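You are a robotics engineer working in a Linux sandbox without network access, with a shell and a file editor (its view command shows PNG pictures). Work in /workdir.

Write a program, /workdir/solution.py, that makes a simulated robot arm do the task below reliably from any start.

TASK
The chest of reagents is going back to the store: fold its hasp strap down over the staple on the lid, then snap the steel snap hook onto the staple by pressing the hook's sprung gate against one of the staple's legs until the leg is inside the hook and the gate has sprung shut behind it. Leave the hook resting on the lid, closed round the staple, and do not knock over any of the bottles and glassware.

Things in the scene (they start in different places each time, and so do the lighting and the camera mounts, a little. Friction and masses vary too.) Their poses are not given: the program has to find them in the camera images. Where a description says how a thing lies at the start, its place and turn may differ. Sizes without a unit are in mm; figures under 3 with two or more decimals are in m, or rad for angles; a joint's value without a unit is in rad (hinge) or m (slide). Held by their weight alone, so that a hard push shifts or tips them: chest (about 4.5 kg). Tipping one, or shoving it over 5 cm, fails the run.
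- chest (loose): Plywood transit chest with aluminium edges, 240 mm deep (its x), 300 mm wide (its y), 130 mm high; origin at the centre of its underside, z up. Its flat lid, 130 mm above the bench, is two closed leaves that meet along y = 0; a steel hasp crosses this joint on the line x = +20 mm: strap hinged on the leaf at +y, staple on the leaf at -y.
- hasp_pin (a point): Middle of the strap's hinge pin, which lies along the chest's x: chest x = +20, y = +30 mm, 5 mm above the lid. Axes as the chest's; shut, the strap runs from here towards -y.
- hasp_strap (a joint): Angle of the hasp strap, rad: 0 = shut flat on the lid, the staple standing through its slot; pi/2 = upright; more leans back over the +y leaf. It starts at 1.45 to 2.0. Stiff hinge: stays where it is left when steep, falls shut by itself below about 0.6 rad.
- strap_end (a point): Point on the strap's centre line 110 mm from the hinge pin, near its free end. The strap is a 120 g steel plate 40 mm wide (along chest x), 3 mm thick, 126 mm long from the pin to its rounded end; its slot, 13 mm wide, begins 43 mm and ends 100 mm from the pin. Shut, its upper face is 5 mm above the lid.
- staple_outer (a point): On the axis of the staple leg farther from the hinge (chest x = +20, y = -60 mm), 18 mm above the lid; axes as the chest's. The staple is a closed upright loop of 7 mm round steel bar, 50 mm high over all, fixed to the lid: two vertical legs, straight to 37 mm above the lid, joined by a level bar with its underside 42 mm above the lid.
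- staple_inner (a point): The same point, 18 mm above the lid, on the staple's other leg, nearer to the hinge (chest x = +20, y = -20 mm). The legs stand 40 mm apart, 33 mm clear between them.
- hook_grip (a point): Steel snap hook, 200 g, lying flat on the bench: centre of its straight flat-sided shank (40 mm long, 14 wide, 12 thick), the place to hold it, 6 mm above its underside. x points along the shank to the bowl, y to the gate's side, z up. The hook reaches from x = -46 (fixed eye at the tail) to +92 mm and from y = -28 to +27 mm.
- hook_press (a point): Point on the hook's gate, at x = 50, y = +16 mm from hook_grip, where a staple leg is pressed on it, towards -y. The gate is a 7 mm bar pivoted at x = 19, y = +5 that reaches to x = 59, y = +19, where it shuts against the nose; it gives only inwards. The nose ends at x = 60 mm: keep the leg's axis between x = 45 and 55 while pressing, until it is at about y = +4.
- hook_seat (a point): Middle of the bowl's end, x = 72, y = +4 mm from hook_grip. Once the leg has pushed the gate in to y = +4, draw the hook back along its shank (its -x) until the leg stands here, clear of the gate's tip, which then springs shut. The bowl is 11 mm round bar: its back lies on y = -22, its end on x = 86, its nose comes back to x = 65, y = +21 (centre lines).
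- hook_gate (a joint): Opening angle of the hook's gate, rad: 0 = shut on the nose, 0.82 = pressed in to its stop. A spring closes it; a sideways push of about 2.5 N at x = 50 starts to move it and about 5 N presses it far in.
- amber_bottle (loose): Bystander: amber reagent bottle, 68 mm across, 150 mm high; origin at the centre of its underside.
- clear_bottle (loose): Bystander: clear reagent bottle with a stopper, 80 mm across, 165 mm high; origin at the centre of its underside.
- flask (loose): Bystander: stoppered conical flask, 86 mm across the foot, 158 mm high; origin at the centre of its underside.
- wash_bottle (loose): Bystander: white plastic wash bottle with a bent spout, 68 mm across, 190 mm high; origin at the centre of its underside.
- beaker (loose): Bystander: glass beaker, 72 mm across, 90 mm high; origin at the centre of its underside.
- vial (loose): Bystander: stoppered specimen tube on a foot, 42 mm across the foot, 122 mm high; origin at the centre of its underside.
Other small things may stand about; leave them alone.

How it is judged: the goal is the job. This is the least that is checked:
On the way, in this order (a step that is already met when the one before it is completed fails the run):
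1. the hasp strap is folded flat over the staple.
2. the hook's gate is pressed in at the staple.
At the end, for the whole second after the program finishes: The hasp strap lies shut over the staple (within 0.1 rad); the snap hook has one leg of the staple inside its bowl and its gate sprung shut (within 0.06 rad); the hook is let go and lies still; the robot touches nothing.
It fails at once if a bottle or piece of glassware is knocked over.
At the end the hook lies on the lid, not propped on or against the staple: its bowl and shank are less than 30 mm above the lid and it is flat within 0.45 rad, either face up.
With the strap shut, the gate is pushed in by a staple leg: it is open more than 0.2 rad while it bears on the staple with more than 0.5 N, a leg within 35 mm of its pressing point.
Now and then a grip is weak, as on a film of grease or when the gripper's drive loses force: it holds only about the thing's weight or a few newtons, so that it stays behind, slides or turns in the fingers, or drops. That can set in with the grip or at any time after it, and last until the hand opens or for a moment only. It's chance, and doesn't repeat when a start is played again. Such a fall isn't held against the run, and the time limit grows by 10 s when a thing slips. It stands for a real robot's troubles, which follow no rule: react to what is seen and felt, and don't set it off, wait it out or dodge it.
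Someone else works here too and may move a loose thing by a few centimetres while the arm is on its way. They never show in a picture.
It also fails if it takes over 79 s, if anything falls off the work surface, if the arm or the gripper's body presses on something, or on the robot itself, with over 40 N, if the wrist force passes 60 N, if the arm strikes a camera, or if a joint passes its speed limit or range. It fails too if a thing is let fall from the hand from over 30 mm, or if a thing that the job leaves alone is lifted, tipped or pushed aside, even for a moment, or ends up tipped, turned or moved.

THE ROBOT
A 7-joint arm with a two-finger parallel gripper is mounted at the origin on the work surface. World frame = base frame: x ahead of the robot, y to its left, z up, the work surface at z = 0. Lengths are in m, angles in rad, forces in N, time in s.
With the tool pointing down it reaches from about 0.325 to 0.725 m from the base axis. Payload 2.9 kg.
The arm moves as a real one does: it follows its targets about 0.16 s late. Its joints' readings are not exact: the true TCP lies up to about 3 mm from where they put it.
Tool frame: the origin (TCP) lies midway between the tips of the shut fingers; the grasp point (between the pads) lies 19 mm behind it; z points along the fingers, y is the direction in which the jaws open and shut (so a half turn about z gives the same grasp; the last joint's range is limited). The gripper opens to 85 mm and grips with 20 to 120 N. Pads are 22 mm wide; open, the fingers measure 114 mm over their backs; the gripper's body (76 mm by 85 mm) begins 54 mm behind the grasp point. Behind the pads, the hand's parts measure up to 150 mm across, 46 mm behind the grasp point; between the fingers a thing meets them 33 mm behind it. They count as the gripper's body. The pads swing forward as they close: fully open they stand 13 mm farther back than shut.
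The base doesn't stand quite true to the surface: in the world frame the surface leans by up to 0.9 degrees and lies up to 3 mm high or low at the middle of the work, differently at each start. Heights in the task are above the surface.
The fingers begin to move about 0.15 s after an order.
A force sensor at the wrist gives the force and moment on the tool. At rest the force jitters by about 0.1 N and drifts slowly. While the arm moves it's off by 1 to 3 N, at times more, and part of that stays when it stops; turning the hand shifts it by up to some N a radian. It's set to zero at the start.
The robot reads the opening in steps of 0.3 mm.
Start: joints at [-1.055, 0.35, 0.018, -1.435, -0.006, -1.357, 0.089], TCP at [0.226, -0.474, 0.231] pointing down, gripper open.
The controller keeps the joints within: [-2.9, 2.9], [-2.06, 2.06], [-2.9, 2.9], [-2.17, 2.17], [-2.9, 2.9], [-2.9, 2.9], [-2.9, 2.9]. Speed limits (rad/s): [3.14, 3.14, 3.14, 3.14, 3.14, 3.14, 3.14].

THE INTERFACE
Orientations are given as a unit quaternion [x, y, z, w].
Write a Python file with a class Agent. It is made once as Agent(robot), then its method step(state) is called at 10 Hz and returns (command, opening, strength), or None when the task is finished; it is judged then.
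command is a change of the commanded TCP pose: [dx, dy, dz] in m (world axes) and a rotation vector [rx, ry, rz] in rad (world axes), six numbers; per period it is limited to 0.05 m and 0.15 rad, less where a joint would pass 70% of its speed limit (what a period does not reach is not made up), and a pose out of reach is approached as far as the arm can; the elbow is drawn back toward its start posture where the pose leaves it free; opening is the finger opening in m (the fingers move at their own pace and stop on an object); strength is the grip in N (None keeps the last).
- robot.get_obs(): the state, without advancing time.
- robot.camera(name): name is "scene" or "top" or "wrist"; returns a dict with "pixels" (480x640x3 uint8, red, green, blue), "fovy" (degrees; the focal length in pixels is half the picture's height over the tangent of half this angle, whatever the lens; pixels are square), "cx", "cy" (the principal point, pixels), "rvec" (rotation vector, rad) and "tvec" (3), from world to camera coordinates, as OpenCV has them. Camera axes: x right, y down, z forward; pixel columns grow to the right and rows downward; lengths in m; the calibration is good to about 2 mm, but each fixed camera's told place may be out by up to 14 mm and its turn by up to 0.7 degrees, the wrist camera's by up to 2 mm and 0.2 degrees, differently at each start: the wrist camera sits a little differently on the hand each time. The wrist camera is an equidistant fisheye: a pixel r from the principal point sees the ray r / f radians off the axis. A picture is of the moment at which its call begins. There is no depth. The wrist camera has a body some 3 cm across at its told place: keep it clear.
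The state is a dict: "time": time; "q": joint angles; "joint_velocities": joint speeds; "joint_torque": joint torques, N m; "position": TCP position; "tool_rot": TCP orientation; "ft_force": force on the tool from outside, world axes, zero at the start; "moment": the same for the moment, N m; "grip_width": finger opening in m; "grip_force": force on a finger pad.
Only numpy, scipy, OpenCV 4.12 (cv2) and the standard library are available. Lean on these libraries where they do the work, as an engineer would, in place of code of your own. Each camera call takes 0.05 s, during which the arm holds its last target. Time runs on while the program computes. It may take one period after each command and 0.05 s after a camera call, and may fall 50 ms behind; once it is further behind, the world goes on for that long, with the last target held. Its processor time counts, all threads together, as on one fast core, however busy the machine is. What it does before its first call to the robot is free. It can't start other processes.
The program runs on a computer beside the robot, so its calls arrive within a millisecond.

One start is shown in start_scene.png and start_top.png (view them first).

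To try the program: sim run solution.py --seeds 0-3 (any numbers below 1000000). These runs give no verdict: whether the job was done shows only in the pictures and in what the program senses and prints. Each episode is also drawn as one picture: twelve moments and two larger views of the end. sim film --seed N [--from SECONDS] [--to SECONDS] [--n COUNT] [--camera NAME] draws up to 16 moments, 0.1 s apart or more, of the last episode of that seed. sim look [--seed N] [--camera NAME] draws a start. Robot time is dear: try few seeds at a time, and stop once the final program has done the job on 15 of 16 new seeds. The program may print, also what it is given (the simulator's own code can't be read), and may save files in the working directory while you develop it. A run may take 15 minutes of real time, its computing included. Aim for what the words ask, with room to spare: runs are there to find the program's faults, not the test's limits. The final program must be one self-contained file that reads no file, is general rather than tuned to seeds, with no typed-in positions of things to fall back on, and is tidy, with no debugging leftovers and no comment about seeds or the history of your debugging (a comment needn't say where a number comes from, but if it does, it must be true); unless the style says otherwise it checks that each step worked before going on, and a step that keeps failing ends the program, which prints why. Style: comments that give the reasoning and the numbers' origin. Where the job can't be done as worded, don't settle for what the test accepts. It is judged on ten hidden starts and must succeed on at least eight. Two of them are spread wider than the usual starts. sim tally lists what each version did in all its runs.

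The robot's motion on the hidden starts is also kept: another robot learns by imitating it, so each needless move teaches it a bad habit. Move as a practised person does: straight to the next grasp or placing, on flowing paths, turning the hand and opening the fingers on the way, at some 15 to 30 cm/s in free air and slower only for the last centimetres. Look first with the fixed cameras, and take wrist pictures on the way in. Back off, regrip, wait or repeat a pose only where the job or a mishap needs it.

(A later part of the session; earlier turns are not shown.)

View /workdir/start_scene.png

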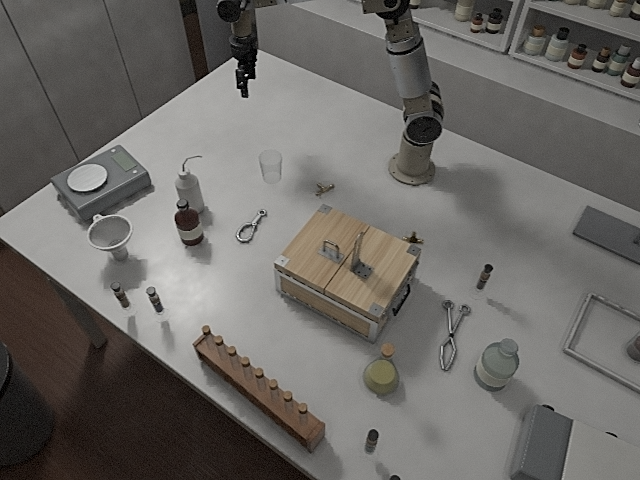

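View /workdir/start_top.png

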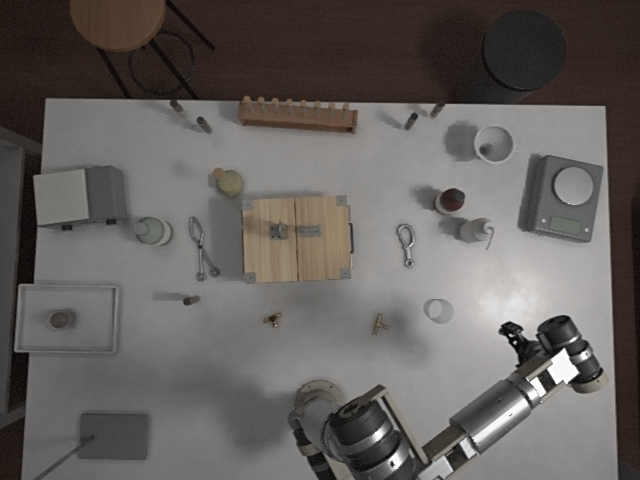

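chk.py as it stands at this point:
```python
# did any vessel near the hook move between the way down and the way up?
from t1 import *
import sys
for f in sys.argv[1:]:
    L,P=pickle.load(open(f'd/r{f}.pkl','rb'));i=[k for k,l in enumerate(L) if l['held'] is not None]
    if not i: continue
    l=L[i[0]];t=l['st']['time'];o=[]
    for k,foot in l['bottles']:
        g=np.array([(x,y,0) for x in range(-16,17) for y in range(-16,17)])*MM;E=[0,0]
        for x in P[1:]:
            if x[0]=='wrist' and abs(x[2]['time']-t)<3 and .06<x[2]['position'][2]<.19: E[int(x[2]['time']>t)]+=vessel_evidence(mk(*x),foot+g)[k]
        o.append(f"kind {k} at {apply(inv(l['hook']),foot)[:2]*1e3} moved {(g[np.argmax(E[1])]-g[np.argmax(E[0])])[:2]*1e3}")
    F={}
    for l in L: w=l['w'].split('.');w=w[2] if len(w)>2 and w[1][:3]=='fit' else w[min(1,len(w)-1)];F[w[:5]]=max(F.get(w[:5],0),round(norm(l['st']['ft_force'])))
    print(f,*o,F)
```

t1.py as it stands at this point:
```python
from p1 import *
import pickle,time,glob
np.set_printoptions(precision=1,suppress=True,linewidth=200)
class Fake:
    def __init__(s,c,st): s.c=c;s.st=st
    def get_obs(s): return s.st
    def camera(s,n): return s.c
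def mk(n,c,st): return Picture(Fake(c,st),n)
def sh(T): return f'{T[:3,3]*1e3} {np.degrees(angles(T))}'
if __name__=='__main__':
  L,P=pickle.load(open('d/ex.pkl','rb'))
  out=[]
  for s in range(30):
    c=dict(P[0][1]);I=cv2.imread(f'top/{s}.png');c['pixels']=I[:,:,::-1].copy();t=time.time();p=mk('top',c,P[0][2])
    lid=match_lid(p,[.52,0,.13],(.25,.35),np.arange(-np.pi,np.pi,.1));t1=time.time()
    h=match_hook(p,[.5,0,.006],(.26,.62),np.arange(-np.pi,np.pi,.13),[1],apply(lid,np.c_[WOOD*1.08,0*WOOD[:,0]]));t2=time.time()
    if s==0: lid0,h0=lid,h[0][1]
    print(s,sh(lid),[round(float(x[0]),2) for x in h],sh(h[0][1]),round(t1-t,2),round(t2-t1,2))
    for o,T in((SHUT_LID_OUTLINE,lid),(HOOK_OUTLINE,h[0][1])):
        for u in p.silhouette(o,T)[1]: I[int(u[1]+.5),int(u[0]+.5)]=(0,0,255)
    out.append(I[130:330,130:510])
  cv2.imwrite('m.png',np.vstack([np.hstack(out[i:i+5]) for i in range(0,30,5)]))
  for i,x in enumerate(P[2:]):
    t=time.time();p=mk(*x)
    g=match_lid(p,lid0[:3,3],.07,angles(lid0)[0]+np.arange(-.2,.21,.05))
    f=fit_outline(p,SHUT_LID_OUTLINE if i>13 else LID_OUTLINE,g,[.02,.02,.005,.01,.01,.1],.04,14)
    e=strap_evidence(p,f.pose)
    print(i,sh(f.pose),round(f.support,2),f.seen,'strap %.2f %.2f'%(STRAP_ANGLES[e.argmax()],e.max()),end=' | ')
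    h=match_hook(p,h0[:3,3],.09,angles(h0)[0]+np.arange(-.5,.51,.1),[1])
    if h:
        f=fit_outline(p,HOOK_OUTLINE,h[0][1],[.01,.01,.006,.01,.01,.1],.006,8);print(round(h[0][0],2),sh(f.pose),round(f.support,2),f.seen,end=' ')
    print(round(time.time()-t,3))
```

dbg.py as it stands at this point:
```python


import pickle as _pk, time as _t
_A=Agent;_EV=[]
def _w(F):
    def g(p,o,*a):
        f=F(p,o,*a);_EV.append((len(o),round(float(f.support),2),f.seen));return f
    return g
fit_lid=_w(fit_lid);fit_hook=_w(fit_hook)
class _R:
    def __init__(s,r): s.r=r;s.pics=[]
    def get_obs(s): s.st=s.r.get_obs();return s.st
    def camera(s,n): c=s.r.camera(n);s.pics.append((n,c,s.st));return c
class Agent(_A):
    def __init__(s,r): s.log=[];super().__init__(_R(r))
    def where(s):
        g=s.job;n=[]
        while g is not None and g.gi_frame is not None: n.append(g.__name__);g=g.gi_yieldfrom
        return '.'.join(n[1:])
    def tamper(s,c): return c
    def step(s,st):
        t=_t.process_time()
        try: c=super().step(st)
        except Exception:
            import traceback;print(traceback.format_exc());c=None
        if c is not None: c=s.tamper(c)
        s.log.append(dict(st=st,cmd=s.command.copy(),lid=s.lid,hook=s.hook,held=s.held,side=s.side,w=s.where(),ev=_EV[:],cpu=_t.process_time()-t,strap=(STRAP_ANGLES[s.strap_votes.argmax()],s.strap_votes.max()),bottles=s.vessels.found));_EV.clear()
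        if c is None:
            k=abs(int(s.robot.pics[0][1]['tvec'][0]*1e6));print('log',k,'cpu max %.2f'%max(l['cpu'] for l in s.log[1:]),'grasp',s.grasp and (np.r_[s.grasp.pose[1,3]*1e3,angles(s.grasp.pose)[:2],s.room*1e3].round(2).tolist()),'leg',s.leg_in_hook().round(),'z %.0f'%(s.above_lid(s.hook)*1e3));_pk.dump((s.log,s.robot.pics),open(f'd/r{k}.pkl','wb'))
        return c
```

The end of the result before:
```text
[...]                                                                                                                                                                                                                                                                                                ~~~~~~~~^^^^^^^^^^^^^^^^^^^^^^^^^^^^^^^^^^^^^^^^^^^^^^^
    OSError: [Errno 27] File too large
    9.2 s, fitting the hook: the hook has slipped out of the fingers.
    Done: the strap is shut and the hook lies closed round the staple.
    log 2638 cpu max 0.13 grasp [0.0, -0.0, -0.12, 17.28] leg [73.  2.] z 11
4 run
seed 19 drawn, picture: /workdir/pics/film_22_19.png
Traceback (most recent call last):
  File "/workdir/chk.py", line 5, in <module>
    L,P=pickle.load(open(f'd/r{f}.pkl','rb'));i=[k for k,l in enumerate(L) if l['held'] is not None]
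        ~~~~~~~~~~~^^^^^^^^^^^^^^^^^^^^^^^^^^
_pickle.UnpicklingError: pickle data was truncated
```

```bash
cd /workdir; wc -l p1.py p2.py p3.py; grep -hE '^ *(def|class) ' solution.py | sort | uniq -d; sed -i "s/_pk.dump((s.log,s.robot.pics)/_pk.dump((s.log,[(n,dict(c,pixels=cv2.imencode('.jpg',c['pixels'],[1,97,cv2.IMWRITE_JPEG_SAMPLING_FACTOR,0x111111])[1]),q) for n,c,q in s.robot.pics])/" dbg.py
python3 - <<'E'
s=open('t1.py').read()
s=s.replace("def mk(n,c,st): return","def mk(n,c,st):\n    if c['pixels'].ndim<3: c['pixels']=cv2.imdecode(c['pixels'],1)\n    return")
open('t1.py','w').write(s)
E
python3 chk.py 6883 30850; python3 -c "
from t1 import *
L,P=pickle.load(open('d/r6883.pkl','rb'))
for a,b in zip(L,L[1:]):
    s,t=a['st'],b['st'];dt=t['time']-s['time'];print('%.2f'%s['time'],a['w'][-22:],sh(a['cmd']),'v%.0f'%(norm(t['position']-s['position'])/dt*1e3),'qd %.1f j%d'%(abs(s['joint_velocities']).max(),abs(s['joint_velocities']).argmax()),s['ft_force'],round(s['grip_width']*1e3))
"; sim film --seed 19 --from 8.2 --to 11.2 --n 16 --camera wrist
```

```text
  475 p1.py
  179 p2.py
  578 p3.py
 1232 total
6883 kind 1 at [40.5 95.6] moved [0. 0.] {'fold_': 6, 'pick_': 3, 'bring': 5, 'snap_': 5, 'let_g': 3, 'withd': 1, '': 1}
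30850 kind 1 at [43.6 96.2] moved [ 7. -5.] {'fold_': 4, 'pick_': 3, 'bring': 7, 'snap_': 5, 'ease_': 3, 'let_g': 2, 'withd': 2, '': 1}
0.00 persist.fold_strap.go [ 226.4 -473.2  231. ] [-64.1   0.    0. ] v1 qd 0.0 j0 [0. 0. 0.] 86
0.20 persist.fold_strap.go [ 233.6 -457.4  231.6] [-62.4   0.    0. ] v11 qd 0.0 j1 [ 0.4  0.1 -0. ] 86
0.35 persist.fold_strap.go [ 244.1 -434.5  232.5] [-59.9   0.    0. ] v75 qd 0.1 j1 [ 1.2 -2.2 -0.5] 73
0.45 persist.fold_strap.go [ 261.6 -396.4  233.9] [-55.7   0.    0. ] v175 qd 0.3 j3 [-0.3 -1.9 -0.6] 59
0.60 persist.fold_strap.go [ 273.3 -371.   234.9] [-52.9   0.    0. ] v300 qd 0.4 j3 [ 0.1 -1.3  0.1] 36
0.70 persist.fold_strap.go [ 290.8 -332.9  236.3] [-48.7   0.    0. ] v285 qd 0.5 j3 [0.1 0.2 0. ] 20
0.85 persist.fold_strap.go [ 302.5 -307.4  237.2] [-45.9   0.    0. ] v241 qd 0.4 j3 [ 1.3 -0.  -1.4] 0
0.95 persist.fold_strap.go [ 320.  -269.3  238.7] [-41.8   0.    0. ] v319 qd 0.5 j0 [-1.3 -1.2 -0.2] 0
1.10 persist.fold_strap.go [ 331.7 -243.8  239.6] [-39.   0.   0.] v260 qd 0.4 j0 [ 5.6 -1.2 -2.5] 0
1.20 persist.fold_strap.go [ 349.2 -205.7  241. ] [-34.8   0.    0. ] v286 qd 0.4 j0 [-0.3 -0.3 -0.7] 0
1.35 persist.fold_strap.go [ 360.9 -180.3  242. ] [-32.   0.   0.] v281 qd 0.4 j0 [0.7 0.4 0.8] 0
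1.45 persist.fold_strap.go [ 378.4 -142.1  243.4] [-27.8   0.    0. ] v268 qd 0.5 j0 [ 1.1 -0.5 -0. ] 0
1.60 persist.fold_strap.go [ 390.1 -116.7  244.4] [-25.1   0.    0. ] v238 qd 0.3 j0 [-0.5 -0.9  0.8] 0
1.70 persist.fold_strap.go [407.7 -78.6 245.7] [-21.   0.   0.] v322 qd 0.5 j0 [-0.4 -2.5  1.1] 0
1.85 persist.fold_strap.go [420.  -53.5 246.5] [-18.6   0.1   0.1] v262 qd 0.4 j0 [ 2.9 -0.1 -1.2] 0
1.95 persist.fold_strap.go [439.1 -16.1 247.3] [-15.5   0.2   0.3] v285 qd 0.5 j0 [ 0.4 -1.6 -0.2] 0
2.10 persist.fold_strap.go [451.1   9.  247.5] [-13.6   0.2   0.5] v289 qd 0.4 j0 [-1.1  0.1  0. ] 0
2.20 persist.fold_strap.go [465.1  42.8 247.1] [-11.5   0.1   0.7] v273 qd 0.5 j0 [ 0.2  0.3 -0.5] 0
2.35 persist.fold_strap.go [469.7  61.3 246.4] [-11.1   0.1   0.8] v222 qd 0.4 j0 [ 0.2  0.6 -0.1] 0
2.45 persist.fold_strap.go [472.8  88.1 245.6] [-11.1   0.    0.7] v200 qd 0.3 j6 [-0.  -0.4  0.1] 0
2.60 persist.fold_strap.go [474.5 105.9 244.8] [-11.1   0.    0.6] v185 qd 0.4 j6 [ 0.4  0.1 -0.9] 0
2.70 persist.fold_strap.go [480.4 126.9 243.8] [-11.1   0.    0.6] v197 qd 0.4 j6 [ 0.8 -0.6 -1.2] 0
2.85 persist.fold_strap.go [491.9 128.3 243.8] [-11.1   0.1   0.7] v181 qd 0.4 j0 [ 0.6 -0.2 -0.1] 0
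2.95 persist.fold_strap.go [512.6 117.5 244.4] [-11.1   0.    0.9] v109 qd 0.3 j3 [-0.6  0.1 -0.7] 0
3.10 persist.fold_strap.go [517.5 106.6 244.6] [-11.1  -0.1   0.9] v141 qd 0.3 j3 [-1.6  1.  -0.5] 0
3.20 persist.fold_strap.go [514.1  87.3 244.5] [-11.2  -0.3   0.8] v136 qd 0.3 j3 [ 0.8  0.4 -0.5] 0
3.35 persist.fold_strap.go [511.2  74.4 244. ] [-11.2  -0.4   0.7] v143 qd 0.3 j6 [ 0.6  0.3 -0.9] 0
3.45 persist.fold_strap.go [507.3  54.7 241.5] [-11.2  -0.4   0.5] v115 qd 0.3 j6 [-0.4  0.7 -0.2] 0
3.60 persist.fold_strap.go [505.   41.7 238.1] [-11.2  -0.4   0.5] v116 qd 0.3 j6 [0.3 0.7 0.3] 0
3.70 persist.fold_strap.go [501.9  23.  230.4] [-11.2  -0.3   0.6] v118 qd 0.4 j6 [1.5 0.5 1.4] 0
3.85 persist.fold_strap.go [499.9  11.5 223.8] [-11.1  -0.3   0.8] v151 qd 0.3 j6 [ 1.1 -0.5  3.9] 0
3.95 persist.fold_strap.go [497.3  -3.9 211.4] [-11.1  -0.3   0.9] v152 qd 0.3 j6 [ 0.8 -0.5  3.2] 0
4.10 ersist.fold_strap.wait [495.7 -15.6 198.1] [-11.1  -0.1   0.9] v104 qd 0.3 j6 [ 0.2 -0.7  0.4] 0
4.25 ersist.fold_strap.wait [494.6 -23.  187.4] [-11.1  -0.    0.9] v114 qd 0.2 j6 [ 0.3 -0.   0.1] 0
4.40 .fold_strap.rise_to.go [494.2 -25.3 184.8] [-11.1  -0.    0.9] v99 qd 0.2 j5 [ 0.3 -0.1  0.2] 0
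4.55 .fold_strap.rise_to.go [494.2 -25.4 191.4] [-11.1  -0.    0.9] v35 qd 0.1 j5 [ 0.   0.1 -0.4] 0
4.70 .fold_strap.rise_to.go [494.2 -25.4 201.7] [-11.1  -0.    0.9] v15 qd 0.0 j6 [ 0.4  0.2 -0.3] 0
4.85 on_staple.pick_hook.go [494.2 -24.9 212.1] [-11.1  -0.    0.9] v54 qd 0.2 j5 [-0.4  0.5 -1.4] 0
5.00 on_staple.pick_hook.go [493.7 -18.8 217.5] [-11.3  -0.    0.8] v88 qd 0.2 j5 [-0.  -0.  -1.2] 0
5.10 on_staple.pick_hook.go [491.4  12.5 220.4] [-12.2  -0.    0.8] v66 qd 0.2 j5 [ 0.2 -0.6 -0.3] 6
5.25 on_staple.pick_hook.go [489.3  40.3 220.7] [-13.   -0.    0.7] v178 qd 0.4 j6 [ 0.6 -1.3 -0.5] 27
5.35 on_staple.pick_hook.go [486.2  82.1 221.2] [-14.2  -0.    0.7] v254 qd 0.6 j6 [ 0.9 -0.4  0.1] 28
5.50 on_staple.pick_hook.go [484.1 110.1 221.5] [-15.   -0.    0.6] v273 qd 0.7 j6 [ 0.2 -0.4 -0.7] 28
5.60 on_staple.pick_hook.go [481.  151.9 222. ] [-16.2  -0.    0.5] v296 qd 0.8 j6 [ 0.4 -0.2 -0.5] 28
5.75 on_staple.pick_hook.go [478.9 179.9 222.3] [-16.9  -0.    0.5] v294 qd 0.7 j6 [0.4 0.3 0.5] 28
5.85 on_staple.pick_hook.go [475.7 221.7 222.7] [-18.1  -0.    0.4] v281 qd 0.8 j6 [-0.1 -0.2 -0.3] 28
6.00 on_staple.pick_hook.go [473.6 249.7 223. ] [-18.9  -0.    0.3] v246 qd 0.7 j6 [-0.9 -0.2 -0.7] 28
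6.10 on_staple.pick_hook.go [470.5 291.5 223.5] [-20.1  -0.    0.3] v251 qd 0.8 j6 [ 0.3 -0.  -0.1] 28
6.25 on_staple.pick_hook.go [468.4 319.5 223.8] [-20.9  -0.    0.2] v287 qd 0.7 j6 [-0.5  0.6 -0. ] 28
6.35 on_staple.pick_hook.go [465.3 361.3 224.3] [-22.   -0.    0.1] v304 qd 0.7 j6 [ 0.1  1.2 -1. ] 28
6.50 on_staple.pick_hook.go [463.4 389.3 224.5] [-22.2   0.    0.1] v279 qd 0.6 j6 [-0.5 -0.1  0. ] 28
6.60 on_staple.pick_hook.go [460.9 425.8 222. ] [-21.8  -0.2   0. ] v265 qd 0.6 j6 [ 0.7 -0.6  1. ] 28
6.75 on_staple.pick_hook.go [460.  436.4 211.9] [-20.4  -1.3   0. ] v250 qd 0.6 j3 [0.8 0.3 0.3] 28
6.85 on_staple.pick_hook.go [459.2 437.1 186.3] [-16.8  -4.3   0. ] v175 qd 0.4 j3 [ 1.9  2.5 -0.8] 34
7.00 on_staple.pick_hook.go [458.7 436.2 168.4] [-14.2  -6.4   0. ] v170 qd 0.4 j5 [ 0.3 -0.3  0.9] 45
7.10 on_staple.pick_hook.go [457.8 434.8 141.4] [-10.3  -9.6  -0. ] v173 qd 0.6 j5 [ 1.   0.9 -0.4] 45
7.25 on_staple.pick_hook.go [457.2 433.8 123.5] [ -7.8 -11.8  -0. ] v221 qd 0.7 j5 [0.1 0.6 1. ] 45
7.35 on_staple.pick_hook.go [456.6 432.7  96.6] [ -5.3 -14.    0. ] v173 qd 0.8 j5 [-0.1  0.3 -0.4] 45
7.50 on_staple.pick_hook.go [456.5 432.4  78.6] [ -4.9 -14.3   0. ] v161 qd 0.7 j5 [1.2 0.3 0.6] 45
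7.60 on_staple.pick_hook.go [456.7 431.9  51.7] [ -4.8 -14.3  -0. ] v160 qd 0.7 j5 [-0.1 -0.4  0.5] 45
7.75 on_staple.pick_hook.go [456.9 431.8  35.5] [ -5.  -14.3   0. ] v193 qd 0.5 j5 [-0.2  0.2  0.5] 45
7.85 on_staple.pick_hook.go [457.1 431.7  19.9] [ -5.2 -14.3   0. ] v156 qd 0.4 j5 [-0.5 -1.  -0.3] 45
8.00 .pick_hook.arrive.wait [457.1 431.5  12.7] [ -5.1 -14.3   0. ] v146 qd 0.3 j5 [-0.2  0.2  0.2] 45
8.10 .pick_hook.arrive.wait [457.3 431.1   4.4] [ -5.  -14.3   0. ] v101 qd 0.3 j5 [ 0.1 -0.  -0.7] 45
8.25 .pick_hook.arrive.wait [457.3 431.    2.5] [ -5.  -14.3   0. ] v82 qd 0.2 j5 [-0.2  0.4 -0.3] 45
8.35 .pick_hook.arrive.wait [457.3 431.    2.3] [ -5.  -14.3   0. ] v36 qd 0.1 j5 [ 1.  -0.9 -0.5] 45
8.50 _staple.pick_hook.wait [457.3 431.    2.3] [ -5.  -14.3   0. ] v18 qd 0.1 j2 [ 0.4 -0.  -0.4] 45
8.60 _staple.pick_hook.wait [457.3 431.    2.3] [ -5.  -14.3   0. ] v14 qd 0.1 j2 [ 0.2  0.2 -0.5] 45
8.70 _staple.pick_hook.wait [457.3 431.    2.3] [ -5.  -14.3   0. ] v11 qd 0.1 j4 [ 0.1  0.2 -0.6] 39
8.80 _staple.pick_hook.wait [457.3 431.    2.3] [ -5.  -14.3   0. ] v9 qd 0.1 j2 [ 0.   0.5 -0.3] 24
8.90 .bring_hook.rise_to.go [457.3 431.    3. ] [ -5.  -14.3   0. ] v12 qd 0.3 j5 [ 0.8 -0.8  0.8] 11
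9.00 .bring_hook.rise_to.go [457.3 431.   16.7] [ -5.  -14.3   0. ] v5 qd 0.1 j4 [ 0.2 -0.1  1.3] 11
9.15 .bring_hook.rise_to.go [457.3 431.   36.5] [ -5.  -14.3   0. ] v51 qd 0.1 j5 [ 0.9  0.2 -0.7] 11
9.25 .bring_hook.rise_to.go [457.3 431.   69.4] [ -5.  -14.3   0. ] v157 qd 0.4 j5 [-0.2  0.9 -4.8] 11
9.40 .bring_hook.rise_to.go [457.3 431.   91.4] [ -5.  -14.3   0. ] v227 qd 0.4 j5 [-0.3  0.3 -3.8] 11
9.50 .bring_hook.rise_to.go [457.3 431.  124.4] [ -5.  -14.3   0. ] v206 qd 0.5 j5 [ 1.1 -1.2 -1.9] 11
9.65 .bring_hook.rise_to.go [457.3 431.  146.4] [ -5.  -14.3   0. ] v233 qd 0.5 j5 [-0.3 -0.3 -4. ] 11
9.75 ring_hook.move_hook.go [457.3 430.7 179.1] [ -5.  -14.3   0. ] v210 qd 0.5 j5 [ 0.8  0.2 -2.4] 11
9.90 ring_hook.move_hook.go [457.1 425.5 196.3] [ -5.1 -14.3   0. ] v228 qd 0.5 j5 [ 0.1 -0.5 -3.5] 11
10.00 ring_hook.move_hook.go [455.7 395.7 204.5] [ -5.3 -14.4   0. ] v178 qd 0.5 j5 [ 0.3  0.4 -3.2] 11
10.15 ring_hook.move_hook.go [454.4 368.  204.4] [ -5.5 -14.5   0. ] v167 qd 0.3 j6 [-0.8 -0.2 -4.3] 11
10.25 ring_hook.move_hook.go [452.4 326.1 203.9] [ -5.9 -14.6  -0. ] v237 qd 0.5 j6 [ 2.   1.8 -1.7] 11
10.40 ring_hook.move_hook.go [451.1 298.1 203.6] [ -6.1 -14.6  -0. ] v294 qd 0.6 j3 [ 0.8  1.9 -3.2] 11
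10.50 ring_hook.move_hook.go [449.1 256.2 203.2] [ -6.5 -14.7  -0. ] v286 qd 0.6 j3 [-1.2  0.2 -2.1] 11
10.65 ring_hook.move_hook.go [447.7 228.2 202.9] [ -6.7 -14.8  -0. ] v281 qd 0.5 j3 [ 0.1 -0.3 -4.1] 11
10.75 ring_hook.move_hook.go [445.8 186.2 202.5] [ -7.1 -14.9  -0. ] v278 qd 0.5 j3 [ 0.4  0.8 -3.7] 11
10.90 ring_hook.move_hook.go [444.5 158.3 202.2] [ -7.3 -15.   -0. ] v286 qd 0.4 j6 [ 0.6 -0.3 -3. ] 11
11.00 ring_hook.move_hook.go [442.4 116.3 201.7] [ -7.6 -15.1  -0. ] v281 qd 0.5 j6 [ 0.8 -0.1 -3.2] 11
11.15 ring_hook.move_hook.go [440.8  88.4 201.3] [ -7.8 -15.2  -0. ] v261 qd 0.5 j6 [ 0.7 -0.9 -3.3] 11
11.25 ring_hook.move_hook.go [437.9  46.5 200.5] [ -8.2 -15.3   0. ] v294 qd 0.6 j6 [-0.4  0.9 -3. ] 11
11.40 ring_hook.move_hook.go [436.2  18.6 199.9] [ -8.5 -15.3   0.2] v275 qd 0.5 j6 [ 0.8 -0.3 -4. ] 11
11.50 ring_hook.move_hook.go [433.8 -23.  198.7] [ -8.9 -15.4   0.5] v277 qd 0.8 j6 [-0.   0.2 -3. ] 11
11.65 ring_hook.move_hook.go [432.7 -45.4 196.2] [ -9.2 -15.5   0.7] v265 qd 0.8 j6 [ 1.  -0.7 -3.2] 11
11.75 ring_hook.move_hook.go [432.4 -56.8 184.4] [ -9.3 -15.5   0.8] v268 qd 0.9 j6 [ 0.7  0.3 -3.5] 11
11.90 ring_hook.move_hook.go [432.8 -56.9 173.5] [ -9.4 -15.6   0.8] v127 qd 0.5 j6 [-0.3 -3.8 -1. ] 11
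12.00 snap_hook.move_hook.go [433.6 -56.8 157.2] [ -9.4 -15.7   0.8] v103 qd 0.3 j6 [ 0.4  0.2 -3. ] 11
12.15 snap_hook.move_hook.go [435.  -54.6 146.5] [ -9.4 -15.5   0.8] v111 qd 0.3 j5 [ 0.2 -0.5 -2. ] 11
12.30 snap_hook.move_hook.go [436.5 -48.1 145. ] [ -9.2 -15.5   0.8] v81 qd 0.3 j5 [-0.4  0.2 -2.1] 11
12.45 snap_hook.move_hook.go [438.1 -41.3 144.5] [ -8.8 -15.8   0.8] v30 qd 0.1 j5 [ 0.3 -0.  -3.5] 11
12.60 snap_hook.move_hook.go [439.4 -36.1 143.9] [ -8.7 -15.9   0.9] v69 qd 0.1 j6 [-0.1 -0.9 -2.9] 11
12.75 snap_hook.move_hook.go [440.1 -31.  143.8] [ -8.7 -16.    1. ] v45 qd 0.1 j0 [ 0.3 -0.2 -3. ] 11
12.90 snap_hook.move_hook.go [440.7 -25.7 143.7] [ -8.6 -16.3   0.9] v5 qd 0.1 j6 [ 0.3 -1.1 -3.1] 11
13.05 snap_hook.move_hook.go [441.2 -20.6 143.8] [ -8.6 -16.3   0.9] v22 qd 0.1 j6 [ 0.5 -2.5 -3.1] 11
13.20 snap_hook.move_hook.go [439.9 -16.8 144. ] [ -8.8 -16.5   0.8] v51 qd 0.2 j6 [-0.4 -4.2 -2.5] 11
13.35 snap_hook.move_hook.go [435.5 -15.3 144. ] [ -8.8 -16.4   0.8] v36 qd 0.2 j6 [-0.4 -3.9 -2.2] 11
13.50 snap_hook.move_hook.go [430.3 -14.3 144. ] [ -8.7 -16.3   0.8] v30 qd 0.1 j6 [ 0.1 -3.4 -3.1] 11
13.65 snap_hook.move_hook.go [425.1 -13.4 144. ] [ -8.6 -16.2   0.8] v32 qd 0.1 j6 [ 0.1 -3.5 -3.1] 11
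13.80 snap_hook.move_hook.go [420.7 -13.  143.2] [ -8.3 -16.1   0.9] v34 qd 0.1 j1 [-0.7 -3.4 -2.5] 11
13.95 .snap_hook.arrive.wait [419.3 -12.9 139.3] [ -8.3 -16.2   1. ] v42 qd 0.1 j3 [-2.3 -2.1 -2.6] 11
14.10 .snap_hook.arrive.wait [419.3 -12.9 135.2] [ -8.5 -16.    1.2] v26 qd 0.2 j0 [-0.2  0.6 -2.6] 11
14.25 .snap_hook.arrive.wait [419.3 -12.9 134.2] [ -8.6 -15.9   1.3] v32 qd 0.2 j6 [-0.3 -0.1 -3.2] 11
14.40 .snap_hook.arrive.wait [419.3 -12.9 134.2] [ -8.6 -15.9   1.3] v18 qd 0.1 j4 [ 0.2 -0.2 -2.9] 11
14.55 _on_staple.let_go.wait [419.3 -12.9 134.2] [ -8.6 -15.9   1.3] v6 qd 0.0 j1 [-0.   0.2 -3. ] 11
14.70 _on_staple.let_go.wait [419.3 -12.9 134.2] [ -8.6 -15.9   1.3] v2 qd 0.0 j1 [-0.4  0.4 -1.9] 11
14.80 le.withdraw.rise_to.go [419.3 -12.9 134.7] [ -8.6 -15.9   1.3] v1 qd 0.1 j6 [-0.6 -0.4 -0.4] 17
14.90 le.withdraw.rise_to.go [419.3 -12.9 145.9] [ -8.6 -15.9   1.3] v5 qd 0.0 j5 [ 0.  -0.1 -0.4] 30
15.05 e.withdraw.arrive.wait [419.3 -12.9 162. ] [ -8.6 -15.9   1.3] v51 qd 0.1 j5 [ 0.5 -0.4 -0.3] 30
15.15 e.withdraw.arrive.wait [419.3 -12.9 181.8] [ -8.6 -15.9   1.3] v115 qd 0.3 j5 [ 0.2  0.3 -0.7] 30
15.30 e.withdraw.arrive.wait [419.3 -12.9 185.6] [ -8.6 -15.9   1.3] v133 qd 0.4 j5 [-0.1 -0.5 -1. ] 30
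15.40 e.withdraw.arrive.wait [419.3 -12.9 185.8] [ -8.6 -15.9   1.3] v76 qd 0.3 j5 [ 0.6  0.6 -0.4] 30
picture: /workdir/pics/part_1_19.png
```

View /workdir/pics/part_1_19.png

```bash
cd /workdir; python3 -c "
from t1 import *
L,P=pickle.load(open('d/r30850.pkl','rb'))
for l in L:
    if 'pick' in l['w'] and l['ev']: print('%.2f'%l['st']['time'],l['st']['position']*1e3,sh(l['hook']),[(int(k),apply(inv(l['hook']),f)*1e3) for k,f in l['bottles']],l['ev']);H=l['hook']
g=np.array([(x+30,y+90,-6) for x in range(-16,17) for y in range(-16,21)])*MM
for x in P[1:]:
    p=mk(*x)
    if norm(p.eye[:2]-H[:2,3])<.22 and p.eye[2]>.2:
        E=vessel_evidence(p,apply(H,g));print('  %.1f'%x[2]['time'],[(g[e.argmax(),:2]*1e3,round(float(e.max()),2)) for e in E[:2]])
"
```

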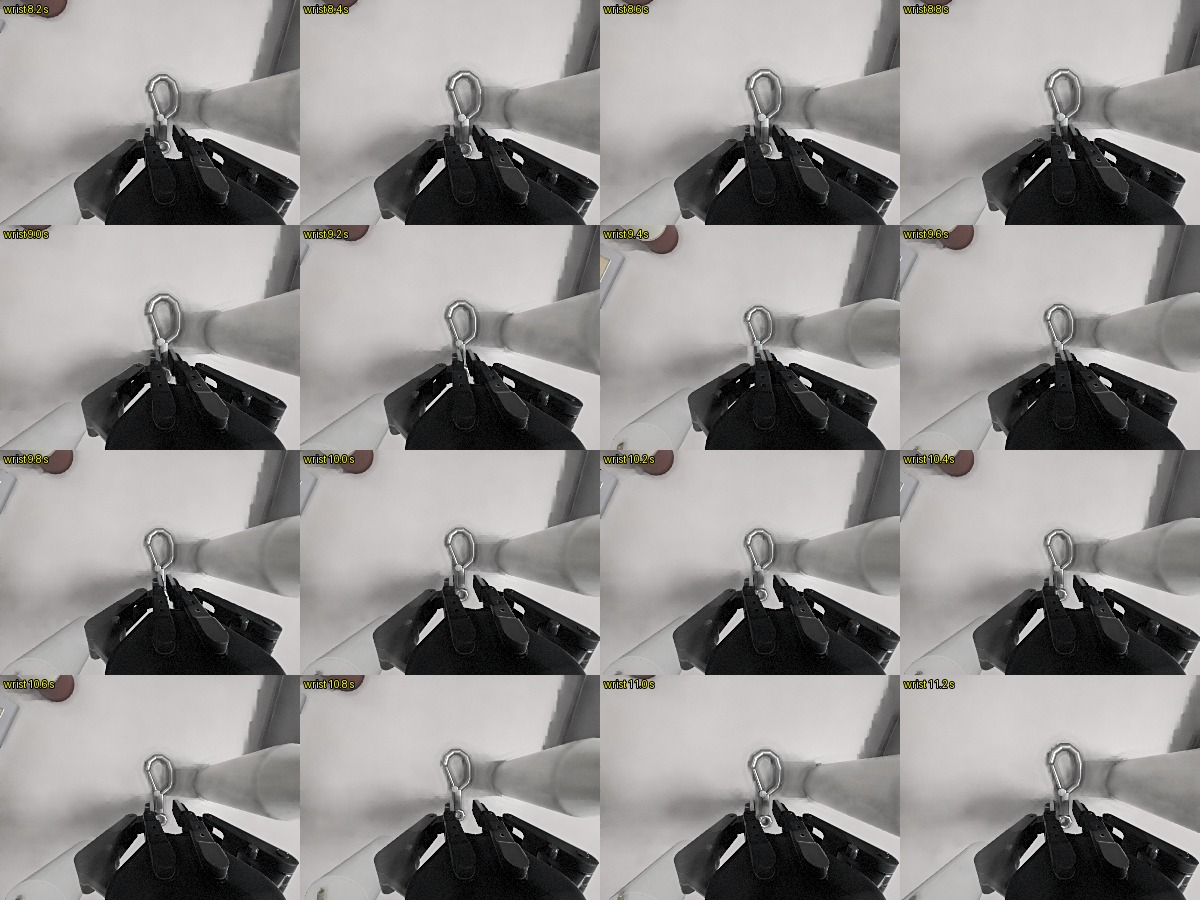

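```text
5.00 [601.1  40.8 190.5] [ 590.5 -267.2    6. ] [-12.   0.   0.] [] [(214, 0.96, 163)]
6.00 [ 596.4 -118.   227.4] [ 592.2 -262.7    1.8] [-7.9  0.   0. ] [] [(117, 3.21, 117)]
6.25 [ 594.4 -185.   228.7] [ 593.  -262.3    1.2] [-8.4 -0.   0. ] [] [(117, 3.45, 117)]
6.50 [ 587.3 -248.6  220.1] [ 594.4 -261.3    4.2] [-8.9  0.  -0. ] [(0, array([31.6, 88.9, -6. ]))] [(117, 3.79, 117)]
6.75 [ 592.3 -260.6  184.6] [ 594.5 -261.3    2.8] [-8.6 -0.   0. ] [(0, array([31.9, 88.6, -6. ]))] [(117, 3.94, 117)]
7.00 [ 595.9 -256.2  135. ] [ 594.  -261.7    0.3] [-8.7 -0.  -0. ] [(1, array([27.1, 99.1, -6. ]))] [(117, 4.3, 103)]
7.25 [ 594.3 -264.5   94.6] [ 593.9 -262.4    1.4] [-8.4 -0.  -0. ] [(1, array([27.4, 99.7, -7.1]))] [(117, 4.62, 94)]
7.50 [ 596.5 -259.7   53.1] [ 593.8 -262.8    1.8] [-8.4  0.   0. ] [(1, array([ 27.6, 100.1,  -7.5]))] [(117, 4.62, 86)]
7.75 [ 596.3 -258.1   24.4] [ 593.4 -263.4    2. ] [-8.4  0.   0. ] [(1, array([ 27.9, 100.7,  -7.8]))] [(117, 4.69, 83)]
8.00 [ 592.6 -261.1    7.5] [ 593.4 -263.2    2.4] [-8.7 -0.   0. ] [(1, array([ 27.5, 100.7,  -8.1]))] [(117, 4.67, 84)]
  1.2 [(array([39., 91.]), 0.59), (array([39., 96.]), 0.32)]
  1.4 [(array([37., 90.]), 0.49), (array([41., 85.]), 0.37)]
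  1.7 [(array([45., 92.]), 0.23), (array([44., 85.]), 0.2)]
  1.9 [(array([20., 92.]), 0.31), (array([26., 96.]), 0.21)]
  6.0 [(array([30., 83.]), 0.66), (array([28., 74.]), 0.53)]
  6.2 [(array([14., 75.]), 0.16), (array([14., 75.]), -0.0)]
  6.5 [(array([32., 91.]), 0.67), (array([ 26., 101.]), 0.7)]
  6.8 [(array([31., 93.]), 0.69), (array([ 27., 103.]), 0.65)]
  7.0 [(array([31., 92.]), 0.64), (array([ 27., 101.]), 0.59)]
  7.2 [(array([31., 91.]), 0.63), (array([ 30., 102.]), 0.52)]
  7.5 [(array([31., 91.]), 0.57), (array([ 31., 102.]), 0.45)]
  9.1 [(array([33., 89.]), 0.6), (array([34., 97.]), 0.52)]
  9.3 [(array([34., 92.]), 0.54), (array([ 35., 101.]), 0.53)]
  9.6 [(array([32., 92.]), 0.63), (array([ 35., 102.]), 0.67)]
  9.8 [(array([34., 94.]), 0.73), (array([35., 98.]), 0.78)]
  10.1 [(array([35., 76.]), 0.27), (array([40., 84.]), 0.42)]
  10.3 [(array([35., 84.]), 0.3), (array([37., 77.]), 0.2)]
```

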